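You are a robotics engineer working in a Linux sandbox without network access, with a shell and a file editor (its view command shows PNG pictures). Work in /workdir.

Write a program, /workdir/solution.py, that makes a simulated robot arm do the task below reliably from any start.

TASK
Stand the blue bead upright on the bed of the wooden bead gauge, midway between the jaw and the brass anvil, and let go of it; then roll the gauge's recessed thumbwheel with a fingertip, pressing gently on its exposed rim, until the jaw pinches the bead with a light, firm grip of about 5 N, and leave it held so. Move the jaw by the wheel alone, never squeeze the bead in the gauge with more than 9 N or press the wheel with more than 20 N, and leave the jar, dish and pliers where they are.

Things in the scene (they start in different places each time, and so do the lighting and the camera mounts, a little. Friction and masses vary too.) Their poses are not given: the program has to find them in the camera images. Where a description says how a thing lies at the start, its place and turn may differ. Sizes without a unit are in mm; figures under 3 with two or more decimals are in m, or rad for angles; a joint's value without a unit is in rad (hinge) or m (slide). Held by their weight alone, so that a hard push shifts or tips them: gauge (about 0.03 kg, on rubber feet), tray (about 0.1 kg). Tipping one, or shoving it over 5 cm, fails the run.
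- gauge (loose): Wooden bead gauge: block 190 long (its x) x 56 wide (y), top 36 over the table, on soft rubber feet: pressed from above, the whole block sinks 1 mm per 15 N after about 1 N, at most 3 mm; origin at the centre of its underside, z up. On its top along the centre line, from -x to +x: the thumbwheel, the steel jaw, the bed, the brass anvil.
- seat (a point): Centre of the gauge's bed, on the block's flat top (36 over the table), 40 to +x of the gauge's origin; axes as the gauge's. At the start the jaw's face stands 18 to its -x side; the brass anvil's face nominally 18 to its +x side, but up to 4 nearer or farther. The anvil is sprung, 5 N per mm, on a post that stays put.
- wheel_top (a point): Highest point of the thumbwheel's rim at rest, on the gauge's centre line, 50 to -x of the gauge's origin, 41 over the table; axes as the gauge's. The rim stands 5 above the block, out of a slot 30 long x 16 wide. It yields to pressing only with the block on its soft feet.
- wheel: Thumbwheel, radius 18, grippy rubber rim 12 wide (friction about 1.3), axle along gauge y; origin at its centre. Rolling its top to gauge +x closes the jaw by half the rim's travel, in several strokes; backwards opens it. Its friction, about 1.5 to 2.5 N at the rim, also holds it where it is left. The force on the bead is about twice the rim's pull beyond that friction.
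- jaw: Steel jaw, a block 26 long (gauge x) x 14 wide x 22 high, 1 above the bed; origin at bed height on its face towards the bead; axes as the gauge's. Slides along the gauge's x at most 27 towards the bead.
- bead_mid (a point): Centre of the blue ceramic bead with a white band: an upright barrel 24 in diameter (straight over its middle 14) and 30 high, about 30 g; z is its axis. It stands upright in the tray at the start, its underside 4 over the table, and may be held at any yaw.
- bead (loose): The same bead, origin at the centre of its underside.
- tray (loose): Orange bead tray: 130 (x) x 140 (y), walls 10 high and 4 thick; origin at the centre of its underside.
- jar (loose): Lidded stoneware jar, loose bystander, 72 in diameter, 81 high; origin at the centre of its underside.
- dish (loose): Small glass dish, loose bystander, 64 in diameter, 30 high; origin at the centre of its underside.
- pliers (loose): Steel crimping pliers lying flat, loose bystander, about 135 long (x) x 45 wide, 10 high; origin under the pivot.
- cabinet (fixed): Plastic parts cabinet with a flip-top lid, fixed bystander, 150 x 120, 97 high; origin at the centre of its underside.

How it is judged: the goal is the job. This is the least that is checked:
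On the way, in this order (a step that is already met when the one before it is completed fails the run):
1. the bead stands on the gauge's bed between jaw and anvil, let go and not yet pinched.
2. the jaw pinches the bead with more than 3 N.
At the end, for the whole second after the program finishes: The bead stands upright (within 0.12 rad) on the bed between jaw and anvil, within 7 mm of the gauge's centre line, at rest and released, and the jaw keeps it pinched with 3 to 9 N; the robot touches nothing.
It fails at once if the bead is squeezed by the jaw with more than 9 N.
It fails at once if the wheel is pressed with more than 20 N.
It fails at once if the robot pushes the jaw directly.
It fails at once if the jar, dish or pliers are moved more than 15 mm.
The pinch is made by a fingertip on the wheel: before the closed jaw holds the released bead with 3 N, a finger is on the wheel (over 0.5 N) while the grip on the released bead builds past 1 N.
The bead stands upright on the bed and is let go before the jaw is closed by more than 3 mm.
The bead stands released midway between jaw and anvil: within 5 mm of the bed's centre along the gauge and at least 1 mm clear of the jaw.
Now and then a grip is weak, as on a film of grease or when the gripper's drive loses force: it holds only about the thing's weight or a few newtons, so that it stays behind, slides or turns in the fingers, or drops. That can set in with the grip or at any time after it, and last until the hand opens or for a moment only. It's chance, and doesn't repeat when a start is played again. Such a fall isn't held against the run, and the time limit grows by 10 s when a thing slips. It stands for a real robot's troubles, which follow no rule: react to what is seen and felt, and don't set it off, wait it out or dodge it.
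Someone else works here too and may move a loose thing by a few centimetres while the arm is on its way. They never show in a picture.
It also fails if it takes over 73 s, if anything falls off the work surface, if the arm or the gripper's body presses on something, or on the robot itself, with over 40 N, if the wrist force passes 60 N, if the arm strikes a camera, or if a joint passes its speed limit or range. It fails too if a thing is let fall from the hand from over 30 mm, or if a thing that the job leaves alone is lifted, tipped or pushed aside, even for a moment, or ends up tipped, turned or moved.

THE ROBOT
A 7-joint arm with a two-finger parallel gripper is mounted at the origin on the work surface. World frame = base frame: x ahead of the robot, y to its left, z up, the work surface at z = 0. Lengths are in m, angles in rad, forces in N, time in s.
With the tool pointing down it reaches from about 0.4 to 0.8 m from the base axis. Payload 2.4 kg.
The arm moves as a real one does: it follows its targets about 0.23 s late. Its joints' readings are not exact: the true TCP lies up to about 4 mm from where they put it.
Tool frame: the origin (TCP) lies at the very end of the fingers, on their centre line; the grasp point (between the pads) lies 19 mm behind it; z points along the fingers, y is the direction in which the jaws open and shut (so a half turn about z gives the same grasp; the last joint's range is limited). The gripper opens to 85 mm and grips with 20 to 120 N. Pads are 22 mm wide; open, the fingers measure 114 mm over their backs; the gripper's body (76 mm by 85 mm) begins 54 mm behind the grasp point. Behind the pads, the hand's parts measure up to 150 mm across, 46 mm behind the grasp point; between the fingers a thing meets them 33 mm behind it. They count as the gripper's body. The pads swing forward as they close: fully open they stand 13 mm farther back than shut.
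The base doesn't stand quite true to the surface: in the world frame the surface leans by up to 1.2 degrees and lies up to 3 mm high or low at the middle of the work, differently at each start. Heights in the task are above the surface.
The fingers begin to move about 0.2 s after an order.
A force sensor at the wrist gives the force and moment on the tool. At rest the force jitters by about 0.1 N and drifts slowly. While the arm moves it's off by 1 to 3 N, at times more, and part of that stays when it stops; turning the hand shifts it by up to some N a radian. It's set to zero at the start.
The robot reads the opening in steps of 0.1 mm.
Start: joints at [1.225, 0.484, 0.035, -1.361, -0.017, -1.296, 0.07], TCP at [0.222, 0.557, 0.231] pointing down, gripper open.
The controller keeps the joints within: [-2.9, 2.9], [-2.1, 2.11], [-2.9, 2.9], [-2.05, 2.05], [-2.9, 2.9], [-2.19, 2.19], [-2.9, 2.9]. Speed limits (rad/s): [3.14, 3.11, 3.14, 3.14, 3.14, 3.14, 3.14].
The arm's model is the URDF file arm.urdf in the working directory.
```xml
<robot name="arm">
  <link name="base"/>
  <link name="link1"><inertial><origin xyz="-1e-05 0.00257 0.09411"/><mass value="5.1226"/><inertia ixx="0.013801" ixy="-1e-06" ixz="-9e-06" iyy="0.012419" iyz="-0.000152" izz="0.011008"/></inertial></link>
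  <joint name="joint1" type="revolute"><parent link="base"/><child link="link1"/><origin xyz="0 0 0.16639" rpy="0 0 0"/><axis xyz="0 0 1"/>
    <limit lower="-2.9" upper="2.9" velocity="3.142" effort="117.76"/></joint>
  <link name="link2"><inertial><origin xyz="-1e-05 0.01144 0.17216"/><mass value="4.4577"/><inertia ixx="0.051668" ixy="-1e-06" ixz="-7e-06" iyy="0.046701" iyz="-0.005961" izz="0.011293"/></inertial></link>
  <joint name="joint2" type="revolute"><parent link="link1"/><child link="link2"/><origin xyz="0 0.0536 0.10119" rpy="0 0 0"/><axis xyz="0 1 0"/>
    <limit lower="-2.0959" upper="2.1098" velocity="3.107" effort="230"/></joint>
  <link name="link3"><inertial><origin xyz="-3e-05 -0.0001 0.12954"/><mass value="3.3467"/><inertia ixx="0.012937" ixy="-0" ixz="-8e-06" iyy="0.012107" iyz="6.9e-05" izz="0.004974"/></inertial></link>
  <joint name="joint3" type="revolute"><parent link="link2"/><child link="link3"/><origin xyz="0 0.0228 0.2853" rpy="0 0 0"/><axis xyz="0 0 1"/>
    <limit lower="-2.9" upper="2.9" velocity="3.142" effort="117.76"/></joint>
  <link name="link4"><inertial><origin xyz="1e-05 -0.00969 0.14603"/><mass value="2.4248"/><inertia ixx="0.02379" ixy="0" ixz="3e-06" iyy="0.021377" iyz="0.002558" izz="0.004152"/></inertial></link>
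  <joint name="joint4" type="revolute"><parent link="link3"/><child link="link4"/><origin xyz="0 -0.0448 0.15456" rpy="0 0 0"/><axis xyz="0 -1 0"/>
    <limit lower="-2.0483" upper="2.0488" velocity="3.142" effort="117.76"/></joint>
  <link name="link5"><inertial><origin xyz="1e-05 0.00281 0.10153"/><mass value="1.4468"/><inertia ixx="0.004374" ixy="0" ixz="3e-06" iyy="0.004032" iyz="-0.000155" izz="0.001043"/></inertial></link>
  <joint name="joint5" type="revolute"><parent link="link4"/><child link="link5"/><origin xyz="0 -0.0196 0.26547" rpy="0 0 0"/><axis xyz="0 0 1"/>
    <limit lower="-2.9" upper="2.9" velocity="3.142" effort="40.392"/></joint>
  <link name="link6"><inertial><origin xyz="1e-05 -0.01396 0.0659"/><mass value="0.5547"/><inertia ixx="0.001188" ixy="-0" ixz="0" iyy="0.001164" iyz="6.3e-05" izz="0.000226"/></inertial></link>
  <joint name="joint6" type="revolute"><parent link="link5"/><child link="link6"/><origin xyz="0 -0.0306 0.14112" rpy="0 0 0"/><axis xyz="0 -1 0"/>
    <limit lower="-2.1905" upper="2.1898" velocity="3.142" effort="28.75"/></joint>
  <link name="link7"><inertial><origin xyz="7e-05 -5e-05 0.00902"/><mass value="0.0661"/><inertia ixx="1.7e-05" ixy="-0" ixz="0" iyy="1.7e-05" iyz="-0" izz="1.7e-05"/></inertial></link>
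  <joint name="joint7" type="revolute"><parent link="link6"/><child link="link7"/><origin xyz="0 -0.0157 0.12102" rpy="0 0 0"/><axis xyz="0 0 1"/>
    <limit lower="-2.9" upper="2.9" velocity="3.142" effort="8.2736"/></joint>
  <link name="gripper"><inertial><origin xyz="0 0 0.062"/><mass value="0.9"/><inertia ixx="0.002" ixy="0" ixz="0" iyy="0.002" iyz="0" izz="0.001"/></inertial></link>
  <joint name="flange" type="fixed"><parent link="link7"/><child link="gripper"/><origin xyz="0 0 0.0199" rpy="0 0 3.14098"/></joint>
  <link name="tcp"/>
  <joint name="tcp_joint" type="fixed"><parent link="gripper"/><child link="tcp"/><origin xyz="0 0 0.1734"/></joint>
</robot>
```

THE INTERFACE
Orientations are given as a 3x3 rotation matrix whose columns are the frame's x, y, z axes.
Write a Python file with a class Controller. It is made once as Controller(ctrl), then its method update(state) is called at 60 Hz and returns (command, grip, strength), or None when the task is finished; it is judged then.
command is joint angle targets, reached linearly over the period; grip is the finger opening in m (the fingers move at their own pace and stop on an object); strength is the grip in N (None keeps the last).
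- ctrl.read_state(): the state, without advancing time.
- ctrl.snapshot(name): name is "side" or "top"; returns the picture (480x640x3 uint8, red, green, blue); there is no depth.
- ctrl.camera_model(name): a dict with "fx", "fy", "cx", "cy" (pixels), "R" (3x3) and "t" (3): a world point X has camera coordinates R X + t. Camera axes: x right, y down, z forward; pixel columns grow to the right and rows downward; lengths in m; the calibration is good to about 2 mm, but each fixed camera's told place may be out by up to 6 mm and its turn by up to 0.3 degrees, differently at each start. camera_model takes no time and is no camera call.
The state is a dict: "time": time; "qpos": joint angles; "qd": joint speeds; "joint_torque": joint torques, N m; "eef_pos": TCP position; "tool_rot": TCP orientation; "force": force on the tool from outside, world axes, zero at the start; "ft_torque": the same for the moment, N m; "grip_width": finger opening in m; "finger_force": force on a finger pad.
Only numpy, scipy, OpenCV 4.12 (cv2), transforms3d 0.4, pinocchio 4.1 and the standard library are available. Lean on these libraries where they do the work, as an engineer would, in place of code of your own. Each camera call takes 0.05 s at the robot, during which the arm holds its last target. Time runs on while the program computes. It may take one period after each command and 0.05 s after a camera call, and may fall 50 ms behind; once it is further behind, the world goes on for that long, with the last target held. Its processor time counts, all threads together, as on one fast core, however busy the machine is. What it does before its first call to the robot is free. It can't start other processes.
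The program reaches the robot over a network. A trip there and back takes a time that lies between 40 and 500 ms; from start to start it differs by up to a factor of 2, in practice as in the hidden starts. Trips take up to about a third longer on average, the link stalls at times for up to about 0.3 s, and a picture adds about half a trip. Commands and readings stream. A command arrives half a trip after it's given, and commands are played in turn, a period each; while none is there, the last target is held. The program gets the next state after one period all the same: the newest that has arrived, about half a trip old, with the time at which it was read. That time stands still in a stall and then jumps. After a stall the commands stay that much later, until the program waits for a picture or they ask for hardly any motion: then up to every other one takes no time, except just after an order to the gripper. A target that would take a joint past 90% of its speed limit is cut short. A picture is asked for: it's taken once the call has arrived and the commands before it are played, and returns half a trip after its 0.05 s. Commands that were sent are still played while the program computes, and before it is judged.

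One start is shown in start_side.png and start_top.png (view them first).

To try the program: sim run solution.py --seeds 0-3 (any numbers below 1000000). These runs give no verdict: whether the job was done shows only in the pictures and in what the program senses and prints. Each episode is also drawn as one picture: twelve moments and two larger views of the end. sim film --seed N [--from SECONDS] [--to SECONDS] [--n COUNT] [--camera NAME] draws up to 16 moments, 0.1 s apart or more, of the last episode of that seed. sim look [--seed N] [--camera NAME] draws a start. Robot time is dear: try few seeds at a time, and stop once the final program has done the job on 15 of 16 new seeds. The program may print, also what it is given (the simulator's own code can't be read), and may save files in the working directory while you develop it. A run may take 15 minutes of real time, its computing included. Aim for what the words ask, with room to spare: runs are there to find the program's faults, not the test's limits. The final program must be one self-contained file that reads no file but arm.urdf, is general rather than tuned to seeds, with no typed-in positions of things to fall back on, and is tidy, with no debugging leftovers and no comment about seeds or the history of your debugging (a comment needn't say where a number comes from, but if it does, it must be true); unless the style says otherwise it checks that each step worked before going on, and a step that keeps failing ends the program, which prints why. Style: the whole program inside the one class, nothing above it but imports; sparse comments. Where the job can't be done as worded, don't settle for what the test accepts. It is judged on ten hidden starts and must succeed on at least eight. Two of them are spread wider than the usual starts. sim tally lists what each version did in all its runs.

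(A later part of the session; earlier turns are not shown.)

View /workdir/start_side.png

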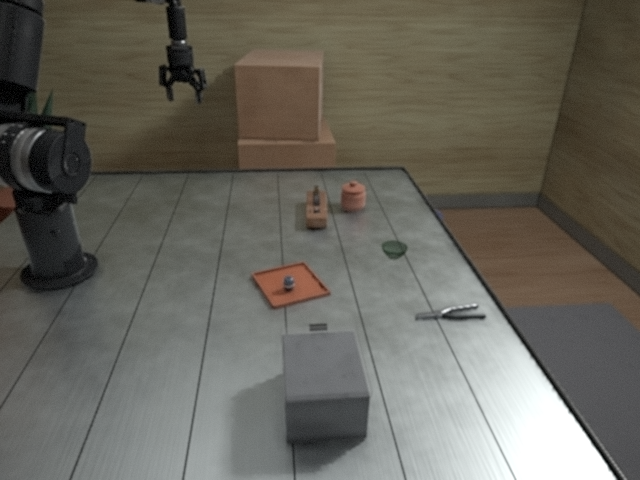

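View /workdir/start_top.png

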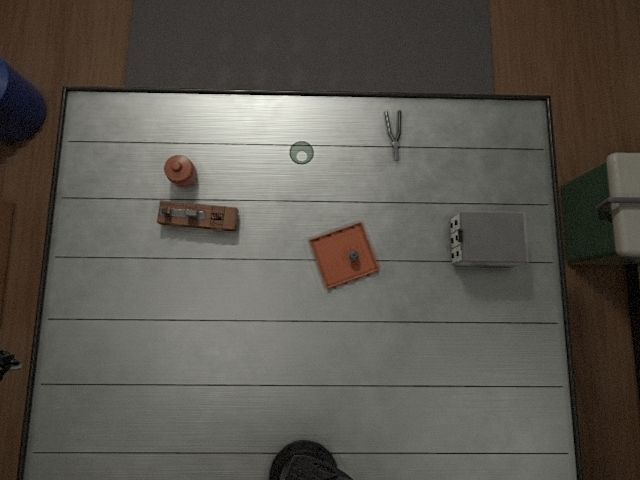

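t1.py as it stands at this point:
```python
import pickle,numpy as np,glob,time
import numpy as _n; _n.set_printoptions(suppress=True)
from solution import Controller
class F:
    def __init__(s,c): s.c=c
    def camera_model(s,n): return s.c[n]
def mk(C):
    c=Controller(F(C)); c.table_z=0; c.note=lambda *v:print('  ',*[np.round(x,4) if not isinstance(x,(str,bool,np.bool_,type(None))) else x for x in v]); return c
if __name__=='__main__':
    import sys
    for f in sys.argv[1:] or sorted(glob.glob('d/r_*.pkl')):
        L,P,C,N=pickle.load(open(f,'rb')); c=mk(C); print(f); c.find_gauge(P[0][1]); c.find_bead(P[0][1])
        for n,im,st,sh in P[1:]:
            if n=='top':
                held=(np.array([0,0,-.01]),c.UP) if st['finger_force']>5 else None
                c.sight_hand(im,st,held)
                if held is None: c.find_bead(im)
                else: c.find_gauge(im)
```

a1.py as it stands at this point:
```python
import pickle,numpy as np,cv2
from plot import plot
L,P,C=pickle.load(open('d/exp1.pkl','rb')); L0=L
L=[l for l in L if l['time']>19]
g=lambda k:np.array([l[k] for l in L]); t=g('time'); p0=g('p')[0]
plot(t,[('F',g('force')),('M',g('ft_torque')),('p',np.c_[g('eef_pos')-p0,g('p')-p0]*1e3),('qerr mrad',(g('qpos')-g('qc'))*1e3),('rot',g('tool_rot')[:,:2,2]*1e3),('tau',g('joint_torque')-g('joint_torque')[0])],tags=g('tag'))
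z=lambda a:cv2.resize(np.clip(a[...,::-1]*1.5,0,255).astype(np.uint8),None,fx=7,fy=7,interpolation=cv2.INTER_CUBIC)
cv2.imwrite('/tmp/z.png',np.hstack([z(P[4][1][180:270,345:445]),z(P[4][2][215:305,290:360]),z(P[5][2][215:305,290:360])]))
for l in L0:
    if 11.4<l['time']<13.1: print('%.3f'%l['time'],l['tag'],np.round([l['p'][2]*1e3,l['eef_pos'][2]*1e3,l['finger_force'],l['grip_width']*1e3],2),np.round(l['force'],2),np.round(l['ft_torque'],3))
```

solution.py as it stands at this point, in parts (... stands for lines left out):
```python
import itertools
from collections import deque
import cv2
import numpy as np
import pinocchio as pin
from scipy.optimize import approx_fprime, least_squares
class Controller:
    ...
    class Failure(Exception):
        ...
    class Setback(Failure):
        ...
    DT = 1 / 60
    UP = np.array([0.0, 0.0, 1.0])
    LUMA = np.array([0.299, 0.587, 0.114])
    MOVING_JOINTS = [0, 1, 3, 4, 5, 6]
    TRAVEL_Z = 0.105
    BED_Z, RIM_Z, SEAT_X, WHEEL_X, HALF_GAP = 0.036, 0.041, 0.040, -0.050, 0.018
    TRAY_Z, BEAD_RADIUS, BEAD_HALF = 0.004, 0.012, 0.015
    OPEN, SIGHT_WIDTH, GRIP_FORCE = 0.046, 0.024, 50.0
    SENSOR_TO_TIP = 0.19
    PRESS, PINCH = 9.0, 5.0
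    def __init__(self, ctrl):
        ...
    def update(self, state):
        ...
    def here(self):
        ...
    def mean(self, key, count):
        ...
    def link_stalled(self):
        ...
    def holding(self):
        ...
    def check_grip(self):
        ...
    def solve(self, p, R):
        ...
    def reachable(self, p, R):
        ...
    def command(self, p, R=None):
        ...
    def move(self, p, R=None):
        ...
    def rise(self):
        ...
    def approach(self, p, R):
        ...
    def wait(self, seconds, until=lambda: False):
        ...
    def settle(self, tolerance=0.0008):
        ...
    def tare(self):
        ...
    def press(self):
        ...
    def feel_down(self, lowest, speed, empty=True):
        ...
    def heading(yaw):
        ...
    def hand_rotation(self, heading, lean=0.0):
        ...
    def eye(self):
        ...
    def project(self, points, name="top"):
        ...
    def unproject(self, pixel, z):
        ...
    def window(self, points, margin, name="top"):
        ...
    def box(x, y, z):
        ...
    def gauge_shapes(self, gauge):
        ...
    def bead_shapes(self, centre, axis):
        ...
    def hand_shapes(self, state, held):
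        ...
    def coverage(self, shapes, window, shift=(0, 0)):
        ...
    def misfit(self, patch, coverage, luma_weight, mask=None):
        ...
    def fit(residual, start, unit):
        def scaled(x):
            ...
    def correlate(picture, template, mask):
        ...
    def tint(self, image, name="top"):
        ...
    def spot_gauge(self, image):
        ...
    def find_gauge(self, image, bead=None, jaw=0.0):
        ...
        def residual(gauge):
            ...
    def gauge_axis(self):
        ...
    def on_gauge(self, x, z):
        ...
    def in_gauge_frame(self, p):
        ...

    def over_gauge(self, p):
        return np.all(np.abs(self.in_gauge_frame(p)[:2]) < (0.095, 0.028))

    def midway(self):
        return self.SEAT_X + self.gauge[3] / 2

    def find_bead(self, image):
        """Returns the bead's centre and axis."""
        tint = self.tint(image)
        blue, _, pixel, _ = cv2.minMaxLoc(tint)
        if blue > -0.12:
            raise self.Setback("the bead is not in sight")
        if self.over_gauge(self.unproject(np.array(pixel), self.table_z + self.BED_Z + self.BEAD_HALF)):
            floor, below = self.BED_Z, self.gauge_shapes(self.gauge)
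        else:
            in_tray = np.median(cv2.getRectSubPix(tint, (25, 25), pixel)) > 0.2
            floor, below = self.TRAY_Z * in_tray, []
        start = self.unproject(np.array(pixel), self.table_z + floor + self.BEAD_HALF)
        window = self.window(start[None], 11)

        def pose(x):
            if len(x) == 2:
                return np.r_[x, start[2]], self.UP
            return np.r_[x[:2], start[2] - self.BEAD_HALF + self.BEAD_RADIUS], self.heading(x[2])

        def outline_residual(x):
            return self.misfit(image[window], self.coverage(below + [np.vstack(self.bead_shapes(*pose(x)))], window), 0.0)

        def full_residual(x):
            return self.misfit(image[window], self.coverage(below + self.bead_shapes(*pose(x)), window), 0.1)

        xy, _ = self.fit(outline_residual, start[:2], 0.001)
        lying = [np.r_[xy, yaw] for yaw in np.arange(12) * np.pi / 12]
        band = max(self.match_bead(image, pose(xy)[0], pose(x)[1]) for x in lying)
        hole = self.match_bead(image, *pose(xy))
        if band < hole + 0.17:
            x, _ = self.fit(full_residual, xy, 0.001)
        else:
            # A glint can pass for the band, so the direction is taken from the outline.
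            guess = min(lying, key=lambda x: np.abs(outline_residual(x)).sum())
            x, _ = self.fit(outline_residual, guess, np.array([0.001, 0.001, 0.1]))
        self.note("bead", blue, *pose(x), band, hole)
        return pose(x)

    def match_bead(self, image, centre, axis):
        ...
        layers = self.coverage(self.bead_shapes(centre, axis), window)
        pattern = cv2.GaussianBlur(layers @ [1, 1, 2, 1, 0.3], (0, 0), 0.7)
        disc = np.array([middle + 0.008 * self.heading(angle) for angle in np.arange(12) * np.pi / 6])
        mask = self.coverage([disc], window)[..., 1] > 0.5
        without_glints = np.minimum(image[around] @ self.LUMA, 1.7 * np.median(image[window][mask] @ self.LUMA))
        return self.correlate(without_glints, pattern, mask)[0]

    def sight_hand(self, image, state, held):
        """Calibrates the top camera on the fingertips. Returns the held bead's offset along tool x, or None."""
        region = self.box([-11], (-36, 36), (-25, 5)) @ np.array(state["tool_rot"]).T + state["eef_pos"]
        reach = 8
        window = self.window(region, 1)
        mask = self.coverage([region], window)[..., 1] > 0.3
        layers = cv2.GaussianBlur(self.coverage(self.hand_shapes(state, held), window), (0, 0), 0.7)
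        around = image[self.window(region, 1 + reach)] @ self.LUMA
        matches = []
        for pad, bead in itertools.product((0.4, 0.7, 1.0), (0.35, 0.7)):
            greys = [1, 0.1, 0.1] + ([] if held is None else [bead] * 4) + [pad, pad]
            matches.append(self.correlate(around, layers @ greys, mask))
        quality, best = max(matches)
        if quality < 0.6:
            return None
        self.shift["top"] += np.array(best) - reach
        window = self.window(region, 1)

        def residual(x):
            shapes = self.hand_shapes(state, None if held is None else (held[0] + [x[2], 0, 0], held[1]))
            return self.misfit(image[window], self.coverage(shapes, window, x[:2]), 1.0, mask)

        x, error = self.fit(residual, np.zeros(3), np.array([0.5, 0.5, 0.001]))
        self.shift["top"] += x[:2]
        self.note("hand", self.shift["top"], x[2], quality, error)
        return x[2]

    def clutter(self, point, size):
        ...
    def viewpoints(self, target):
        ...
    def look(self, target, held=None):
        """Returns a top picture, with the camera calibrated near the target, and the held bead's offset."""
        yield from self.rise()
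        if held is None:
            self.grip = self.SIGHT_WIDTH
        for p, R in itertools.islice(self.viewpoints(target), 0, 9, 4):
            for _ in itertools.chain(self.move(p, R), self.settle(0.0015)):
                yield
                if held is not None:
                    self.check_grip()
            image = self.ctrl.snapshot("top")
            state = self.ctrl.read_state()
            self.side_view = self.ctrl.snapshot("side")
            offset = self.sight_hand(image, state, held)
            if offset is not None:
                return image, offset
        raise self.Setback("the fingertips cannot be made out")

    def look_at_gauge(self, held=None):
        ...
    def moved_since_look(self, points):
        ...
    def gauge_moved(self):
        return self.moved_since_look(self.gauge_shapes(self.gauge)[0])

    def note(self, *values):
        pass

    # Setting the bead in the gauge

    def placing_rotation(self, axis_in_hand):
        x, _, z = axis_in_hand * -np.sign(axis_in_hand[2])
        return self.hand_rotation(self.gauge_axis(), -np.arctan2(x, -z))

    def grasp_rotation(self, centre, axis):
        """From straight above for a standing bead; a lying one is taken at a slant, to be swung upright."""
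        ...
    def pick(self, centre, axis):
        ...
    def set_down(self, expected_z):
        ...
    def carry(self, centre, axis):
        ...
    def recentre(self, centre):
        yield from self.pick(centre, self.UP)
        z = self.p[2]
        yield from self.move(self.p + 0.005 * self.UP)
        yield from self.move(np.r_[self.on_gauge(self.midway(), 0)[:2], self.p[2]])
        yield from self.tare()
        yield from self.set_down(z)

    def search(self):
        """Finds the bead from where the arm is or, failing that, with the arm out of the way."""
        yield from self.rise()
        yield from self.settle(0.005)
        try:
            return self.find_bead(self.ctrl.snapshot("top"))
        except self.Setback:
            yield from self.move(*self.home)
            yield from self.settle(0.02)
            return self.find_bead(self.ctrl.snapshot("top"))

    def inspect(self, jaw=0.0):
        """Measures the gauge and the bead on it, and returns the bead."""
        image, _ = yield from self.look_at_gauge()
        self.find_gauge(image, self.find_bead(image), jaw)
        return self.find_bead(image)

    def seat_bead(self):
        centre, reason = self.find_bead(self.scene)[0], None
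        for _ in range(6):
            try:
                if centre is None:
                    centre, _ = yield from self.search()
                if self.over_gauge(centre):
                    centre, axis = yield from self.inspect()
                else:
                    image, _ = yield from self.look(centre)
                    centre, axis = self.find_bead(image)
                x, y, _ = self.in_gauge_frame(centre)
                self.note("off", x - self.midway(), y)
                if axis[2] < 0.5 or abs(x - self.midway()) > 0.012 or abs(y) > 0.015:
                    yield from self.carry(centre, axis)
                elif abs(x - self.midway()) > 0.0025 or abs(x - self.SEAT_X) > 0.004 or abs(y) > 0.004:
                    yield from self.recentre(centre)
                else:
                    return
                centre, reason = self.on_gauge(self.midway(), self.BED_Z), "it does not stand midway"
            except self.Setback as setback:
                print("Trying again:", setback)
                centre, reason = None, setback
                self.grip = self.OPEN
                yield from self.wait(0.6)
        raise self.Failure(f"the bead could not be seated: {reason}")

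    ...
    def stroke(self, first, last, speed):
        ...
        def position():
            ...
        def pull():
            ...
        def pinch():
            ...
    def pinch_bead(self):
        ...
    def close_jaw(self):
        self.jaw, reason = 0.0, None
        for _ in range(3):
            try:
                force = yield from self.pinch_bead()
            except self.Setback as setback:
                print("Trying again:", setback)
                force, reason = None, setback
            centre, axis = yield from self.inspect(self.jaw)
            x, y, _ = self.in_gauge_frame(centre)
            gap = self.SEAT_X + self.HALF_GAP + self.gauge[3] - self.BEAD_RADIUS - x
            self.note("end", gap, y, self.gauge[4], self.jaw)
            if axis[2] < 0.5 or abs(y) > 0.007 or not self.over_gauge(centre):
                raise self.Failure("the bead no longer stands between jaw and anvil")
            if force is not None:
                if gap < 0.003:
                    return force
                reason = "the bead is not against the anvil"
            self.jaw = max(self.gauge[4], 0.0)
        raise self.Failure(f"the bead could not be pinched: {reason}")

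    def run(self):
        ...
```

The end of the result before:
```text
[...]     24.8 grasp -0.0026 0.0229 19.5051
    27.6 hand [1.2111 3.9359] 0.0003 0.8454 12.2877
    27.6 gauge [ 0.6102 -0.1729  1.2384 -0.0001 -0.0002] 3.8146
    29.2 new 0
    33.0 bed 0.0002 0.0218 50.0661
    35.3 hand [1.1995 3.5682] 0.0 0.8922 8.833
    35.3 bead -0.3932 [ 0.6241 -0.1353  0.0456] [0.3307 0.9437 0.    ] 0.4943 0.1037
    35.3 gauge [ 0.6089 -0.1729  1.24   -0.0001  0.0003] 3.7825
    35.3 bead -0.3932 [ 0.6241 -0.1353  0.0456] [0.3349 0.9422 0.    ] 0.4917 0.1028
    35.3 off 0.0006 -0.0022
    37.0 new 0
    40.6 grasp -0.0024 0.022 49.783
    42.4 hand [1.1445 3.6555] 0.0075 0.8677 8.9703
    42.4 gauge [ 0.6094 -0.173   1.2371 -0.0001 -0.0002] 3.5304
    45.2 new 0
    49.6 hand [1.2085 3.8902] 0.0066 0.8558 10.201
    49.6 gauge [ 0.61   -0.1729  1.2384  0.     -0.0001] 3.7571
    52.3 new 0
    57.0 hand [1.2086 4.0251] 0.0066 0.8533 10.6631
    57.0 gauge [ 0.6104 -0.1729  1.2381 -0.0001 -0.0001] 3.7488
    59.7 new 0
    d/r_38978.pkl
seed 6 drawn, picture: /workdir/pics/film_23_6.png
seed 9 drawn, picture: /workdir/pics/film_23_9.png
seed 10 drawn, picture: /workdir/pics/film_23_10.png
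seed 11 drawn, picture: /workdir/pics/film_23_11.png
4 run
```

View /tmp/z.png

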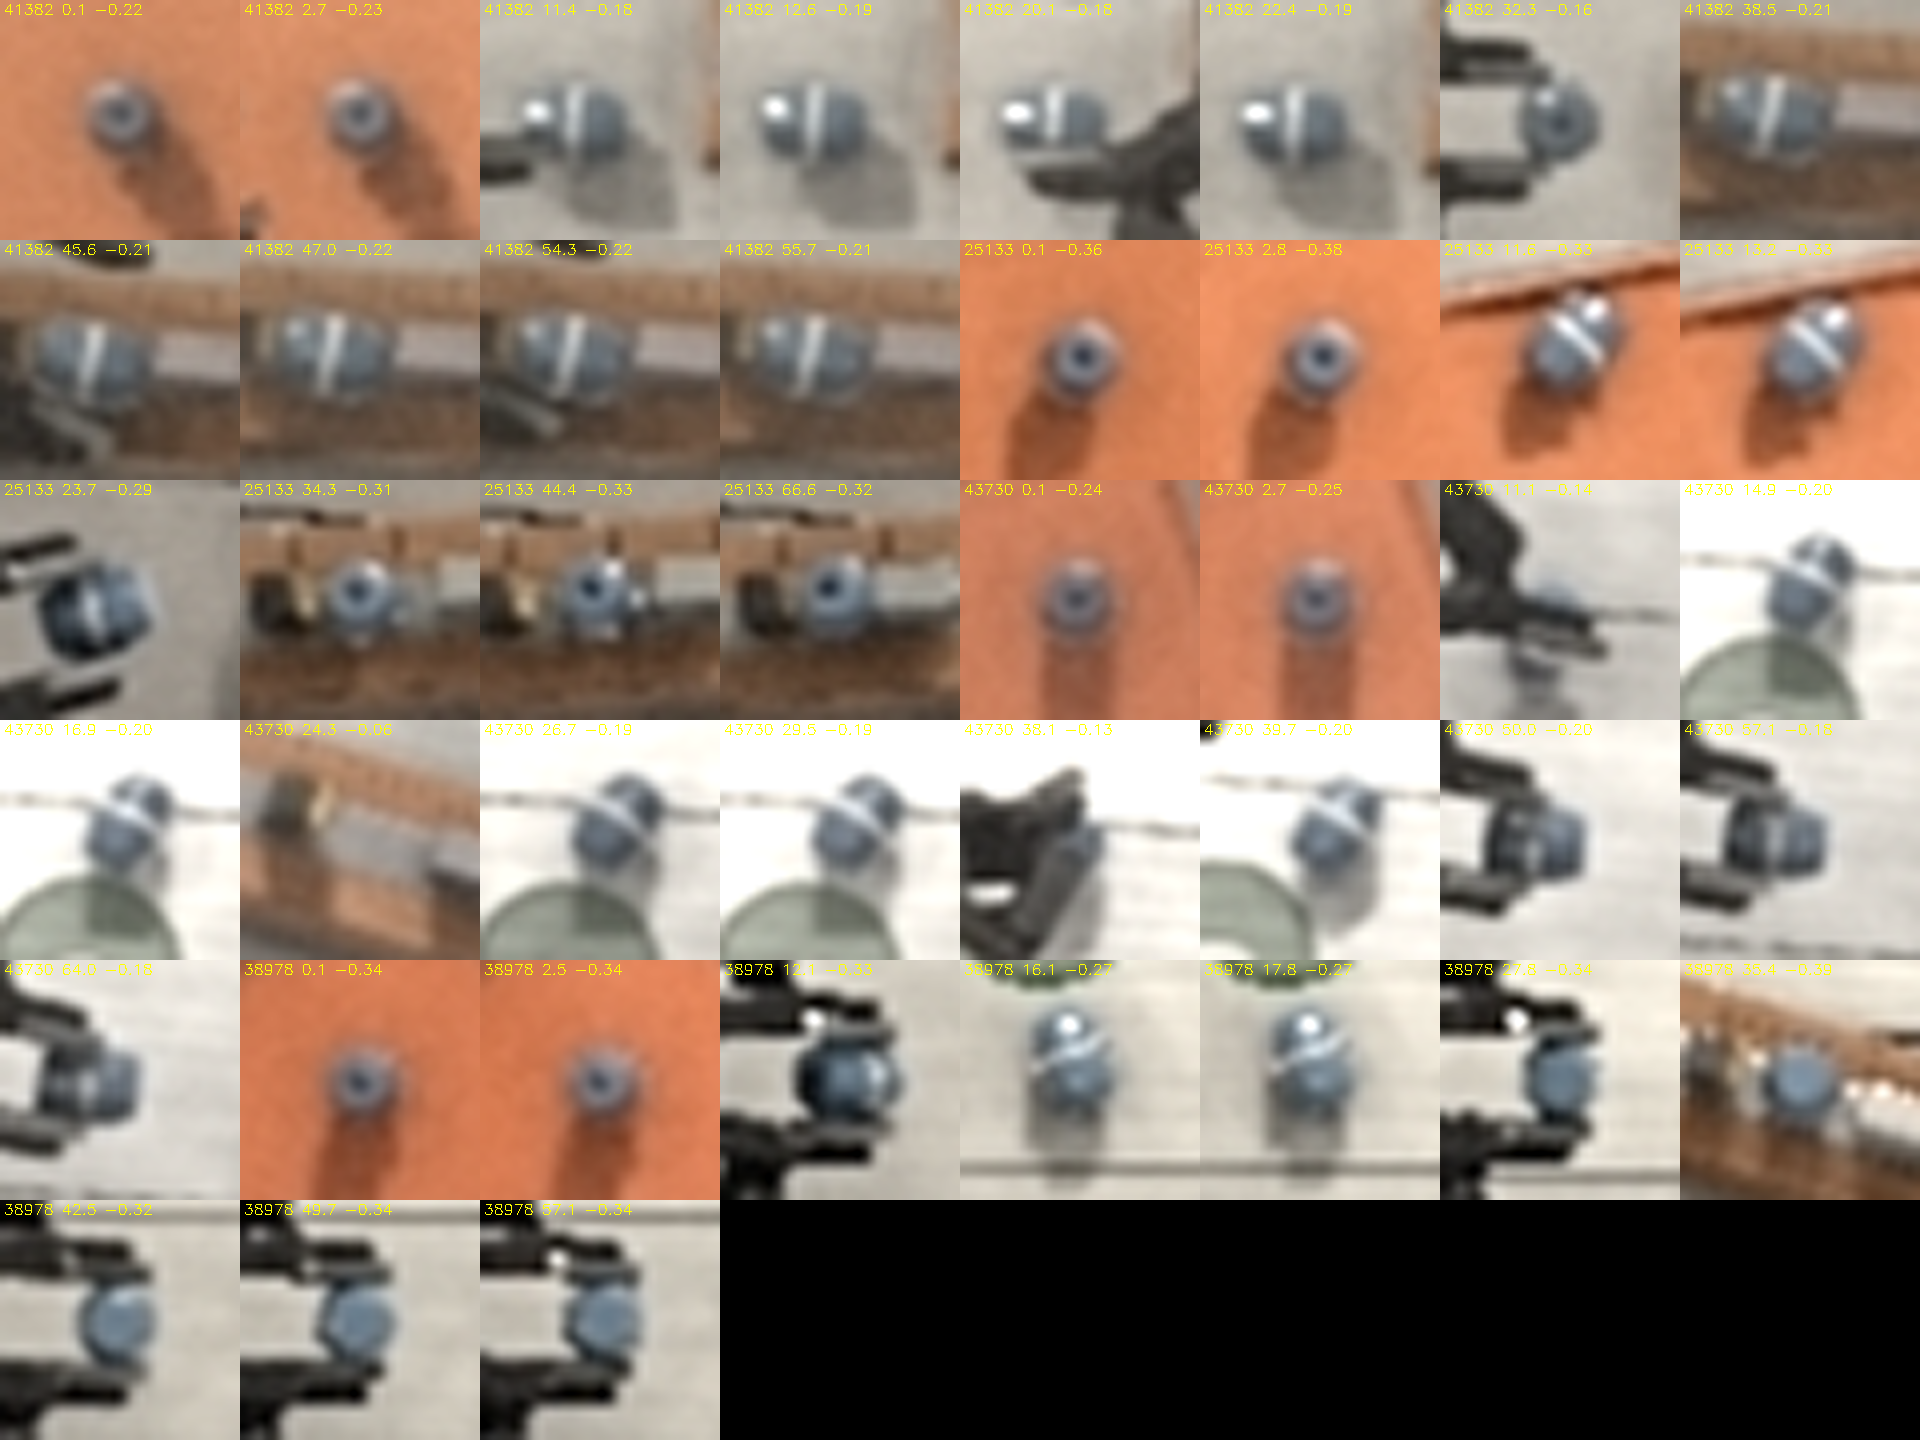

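```bash
cd /workdir; python3 - <<'E'
s=open('solution.py').read()
def rep(a,b):
    global s
    assert a in s,a
    s=s.replace(a,b)
a=s.index('    def placing_rotation'); b=s.index('    def search')
s=s[:a]+'''    def close_on_bead(self, target, clearance, feel_floor=True):
        """Grasps at the target, or with the fingertips the clearance above the floor they feel."""
        z = yield from self.feel_down(target[2] + (-0.02 if feel_floor else 0.003), 0.009)
        if z is None and feel_floor:
            raise self.Setback("no floor was felt beside the bead")
        self.command(target if z is None else np.r_[target[:2], z + clearance])
        yield from self.wait(0.15)
        self.grip = 0.0
        yield from self.wait(1.3, lambda: self.state["finger_force"] > 15 and self.holding())
        yield from self.settle()
        self.note("grasp", self.p[2] - target[2], self.state["grip_width"], self.state["finger_force"])
        if not self.holding():
            raise self.Setback("the grasp missed the bead")

    def pick(self, centre, axis, heading):
        """Grasps the bead from straight above. Returns its centre and axis in the tool frame."""
        depth, clearance = (0.010, 0.007) if self.stands(axis) else (0.009, 0.005)
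        target = centre - depth * self.UP
        self.grip = self.OPEN
        yield from self.approach(target + 0.04 * self.UP, self.hand_rotation(heading))
        if self.moved_since_look(centre + self.box((-60, 60), (-60, 60), [0])):
            raise self.Setback("something was moved near the bead")
        yield from self.tare()
        if (yield from self.feel_down(target[2] + 0.014, 0.025)) is not None:
            raise self.Setback("the fingers met something above the bead")
        # The light gauge could tip under a finger at its edge, so its height is not felt for.
        yield from self.close_on_bead(target, clearance, feel_floor=not self.over_gauge(centre))
        if self.stands(axis):
            self.table_z += self.p[2] - target[2]
        return np.array([0, 0, -depth]), axis @ self.R

    def set_down(self, expected_z):
        """Lowers the bead until it bears on something, and only then lets go. Returns the height's error."""
        z = yield from self.feel_down(expected_z - 0.018, 0.008, empty=False)
        if z is None:
            self.check_grip()
            raise self.Failure("nothing was felt under the bead")
        self.note("bed", z - expected_z, self.state["grip_width"], self.state["finger_force"])
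        yield from self.wait(0.1)
        self.grip = 0.04
        yield from self.wait(2.0, lambda: self.state["grip_width"] > 0.038)
        return z - expected_z

    def clear_spot(self, side):
        """A place on the bare table, and the tangent there, with room for the hand to lean to that side."""
        edges = cv2.morphologyEx(cv2.medianBlur(self.scene, 5), cv2.MORPH_GRADIENT, np.ones((3, 3))).max(axis=2)
        along, across = np.mgrid[-0.05:0.16:0.003, -0.08:0.08:0.003]
        spots = []
        for radius, azimuth in itertools.product((0.44, 0.5, 0.56, 0.62), np.arange(-0.7, 0.71, 0.07)):
            spot, tangent = radius * self.heading(azimuth) + self.table_z * self.UP, self.heading(azimuth + np.pi / 2)
            points = spot + side * along[..., None] * tangent + across[..., None] * self.heading(azimuth)
            seen = cv2.remap(edges, np.float32(self.project(points)), None, cv2.INTER_NEAREST)
            cost = np.mean(seen > 14) + 0.05 * np.linalg.norm(spot - self.on_gauge(0, 0))
            spots.append((cost, spot, tangent))
        return min(spots, key=lambda spot: spot[0])[1:]

    def pick_lying(self, centre, axis):
        """Moves a fallen bead into the clear and takes it there at a slant, to be swung hole up."""
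        if self.over_gauge(centre) and abs(axis @ self.gauge_axis()) < 0.8:
            raise self.Failure("the bead lies across the gauge, where the fingers would push the jaw")
        heading = axis * np.copysign(1, axis @ self.heading(np.arctan2(centre[1], centre[0]) + 1.1))
        held = yield from self.pick(centre, heading, heading)
        image, offset = yield from self.look(centre, held)
        in_hand = held[0] + [offset, 0, 0]
        side = -1 if self.shows_hole(image, in_hand) else 1
        spot, tangent = self.clear_spot(side)
        R = self.hand_rotation(tangent)
        target = spot + self.BEAD_RADIUS * self.UP - R @ in_hand
        yield from self.approach(target + 0.016 * self.UP, R)
        yield from self.tare()
        self.check_grip()
        centre = spot + (self.BEAD_RADIUS + (yield from self.set_down(target[2]))) * self.UP
        self.grip = self.OPEN
        R = self.hand_rotation(tangent, side * np.pi / 4)
        target = centre + 0.007 * R[:, 2]
        yield from self.move(self.p + 0.012 * self.UP)
        yield from self.move(target + 0.009 * self.UP, R)
        yield from self.tare()
        yield from self.close_on_bead(target, 0.003)
        return np.array([0, 0, -0.007]), side * tangent @ R

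    def carry(self, centre, axis):
        # A small offset in the hand comes from the arm's own error, which repeats at the gauge and cancels.
        if self.stands(axis):
            held, harmless = (yield from self.pick(centre, axis, self.gauge_axis())), 0.003
        else:
            held, harmless = (yield from self.pick_lying(centre, axis)), 0.01
        for _ in range(3):
            image, offset = yield from self.look_at_gauge(held)
            self.find_gauge(image)
            R = self.hand_rotation(self.gauge_axis(), np.arctan2(-held[1][0], -held[1][2]))
            in_hand = held[0] + [offset - np.clip(offset, -harmless, harmless), 0, 0]
            target = self.on_gauge(self.midway(), self.BED_Z + self.BEAD_HALF) - R @ in_hand
            yield from self.approach(target + 0.038 * self.UP, R)
            if self.gauge_moved():
                continue
            yield from self.tare()
            self.check_grip()
            if (yield from self.feel_down(target[2] + 0.014, 0.018, empty=False)) is None:
                self.table_z += yield from self.set_down(target[2])
                return
            harmless = 0.0
        raise self.Failure("the bead cannot be lowered between jaw and anvil")

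    def recentre(self, centre):
        yield from self.pick(centre, self.UP, self.gauge_axis())
        z = self.p[2]
        yield from self.move(self.p + 0.005 * self.UP)
        yield from self.move(np.r_[self.on_gauge(self.midway(), 0)[:2], self.p[2]])
        yield from self.tare()
        yield from self.set_down(z)

'''+s[b:]
rep('''        band = max(self.match_bead(image, pose(xy)[0], pose(x)[1]) for x in lying)
        hole = self.match_bead(image, *pose(xy))
        if band < hole + 0.17:
            x, _ = self.fit(full_residual, xy, 0.001)
        else:
''','''        band = max(self.match_bead(image, pose(xy)[0], pose(x)[1]) for x in lying)
        hole = self.match_bead(image, *pose(xy))
        if band < hole + 0.22:
            x, _ = self.fit(full_residual, xy, 0.001)
        elif band < 0.55:
            raise self.Setback("the bead shows neither hole nor band and may be upside down")
        else:
''')
rep('''    def find_bead(self, image):
        """Returns the bead's centre and axis."""
        tint = self.tint(image)
        blue, _, pixel, _ = cv2.minMaxLoc(tint)
        if blue > -0.12:
            raise self.Setback("the bead is not in sight")
        if self.over_gauge(self.unproject(np.array(pixel), self.table_z + self.BED_Z + self.BEAD_HALF)):
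            floor, below = self.BED_Z, self.gauge_shapes(self.gauge)
        else:
            in_tray = np.median(cv2.getRectSubPix(tint, (25, 25), pixel)) > 0.2
            floor, below = self.TRAY_Z * in_tray, []
        start = self.unproject(np.array(pixel), self.table_z + floor + self.BEAD_HALF)
''','''    def spot_bead(self, image):
        """The bead's rough centre, if it were standing on the gauge, tray or table below it."""
        tint = self.tint(image)
        blue, _, pixel, _ = cv2.minMaxLoc(tint)
        if blue > -0.11:
            raise self.Setback("the bead is not in sight")
        on_bed = self.unproject(np.array(pixel), self.table_z + self.BED_Z + self.BEAD_HALF)
        if self.over_gauge(on_bed):
            return on_bed
        in_tray = np.median(cv2.getRectSubPix(tint, (25, 25), pixel)) > 0.2
        return self.unproject(np.array(pixel), self.table_z + self.TRAY_Z * in_tray + self.BEAD_HALF)

    @staticmethod
    def stands(axis):
        return axis[2] > 0.5

    def find_bead(self, image):
        """Returns the bead's centre and axis."""
        start = self.spot_bead(image)
        below = self.gauge_shapes(self.gauge) if self.over_gauge(start) else []
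''')
rep('"bead", blue, *pose','"bead", *pose')
rep('''    def sight_hand(''','''    def shows_hole(self, image, in_hand):
        """Whether the hole is in the end that faces the camera, of a bead held along tool x."""
        face = self.here() + np.array(self.state["tool_rot"]) @ (in_hand - [self.BEAD_HALF, 0, 0])
        around = cv2.getRectSubPix(cv2.cvtColor(image, cv2.COLOR_RGB2GRAY), (15, 15), tuple(self.project(face)))
        smooth = cv2.GaussianBlur(np.float32(around), (0, 0), 0.6)
        filled = cv2.morphologyEx(smooth, cv2.MORPH_CLOSE, cv2.getStructuringElement(cv2.MORPH_ELLIPSE, (5, 5)))
        self.note("hole", (smooth / filled)[6:9, 6:9].min(), self.project(face))
        return (smooth / filled)[6:9, 6:9].min() < 0.8

    def sight_hand(''')
rep('''            state = self.ctrl.read_state()
''','''            self.state = self.ctrl.read_state()
''')
rep('self.sight_hand(image, state, held)\n','self.sight_hand(image, self.state, held)\n')
rep('return self.find_bead(self.ctrl.snapshot("top"))','return self.spot_bead(self.ctrl.snapshot("top"))')
rep('self.find_bead(self.scene)[0]','self.spot_bead(self.scene)'); rep('centre, _ = yield from self.search()','centre = yield from self.search()')
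rep('self.find_gauge(image, self.find_bead(image), jaw)','self.find_gauge(image, (self.spot_bead(image), self.UP), jaw)')
rep('if axis[2] < 0.5 or abs(x','if not self.stands(axis) or abs(x'); rep('if axis[2] < 0.5 or abs(y)','if not self.stands(axis) or abs(y)')
open('solution.py','w').write(s)
E
cat > t5.py <<'E'
from t1 import *; import cv2
ims=[]
for f in sorted(glob.glob('d/g_*.pkl')):
    d=pickle.load(open(f,'rb')); c=mk({k:d[k][0] for k in d}); im=d['top'][1][0]; c.note=lambda *v:0; c.find_gauge(im); c.scene=im; o=im[...,::-1].copy()
    for side,col in((1,(0,255,0)),(-1,(255,0,255))):
        t=time.time(); p,tg=c.clear_spot(side); a,b=[tuple(c.project(x).astype(int)) for x in(p,p+side*.15*tg)]; cv2.line(o,a,b,col,2); cv2.circle(o,a,5,col,-1)
    ims.append(o[100:400,80:560])
print(time.time()-t); cv2.imwrite('/tmp/z.png',np.vstack([np.hstack(ims[:4]),np.hstack(ims[4:])]))
E
python3 t5.py
```

View /tmp/z.png

```text
0.08597159385681152
```

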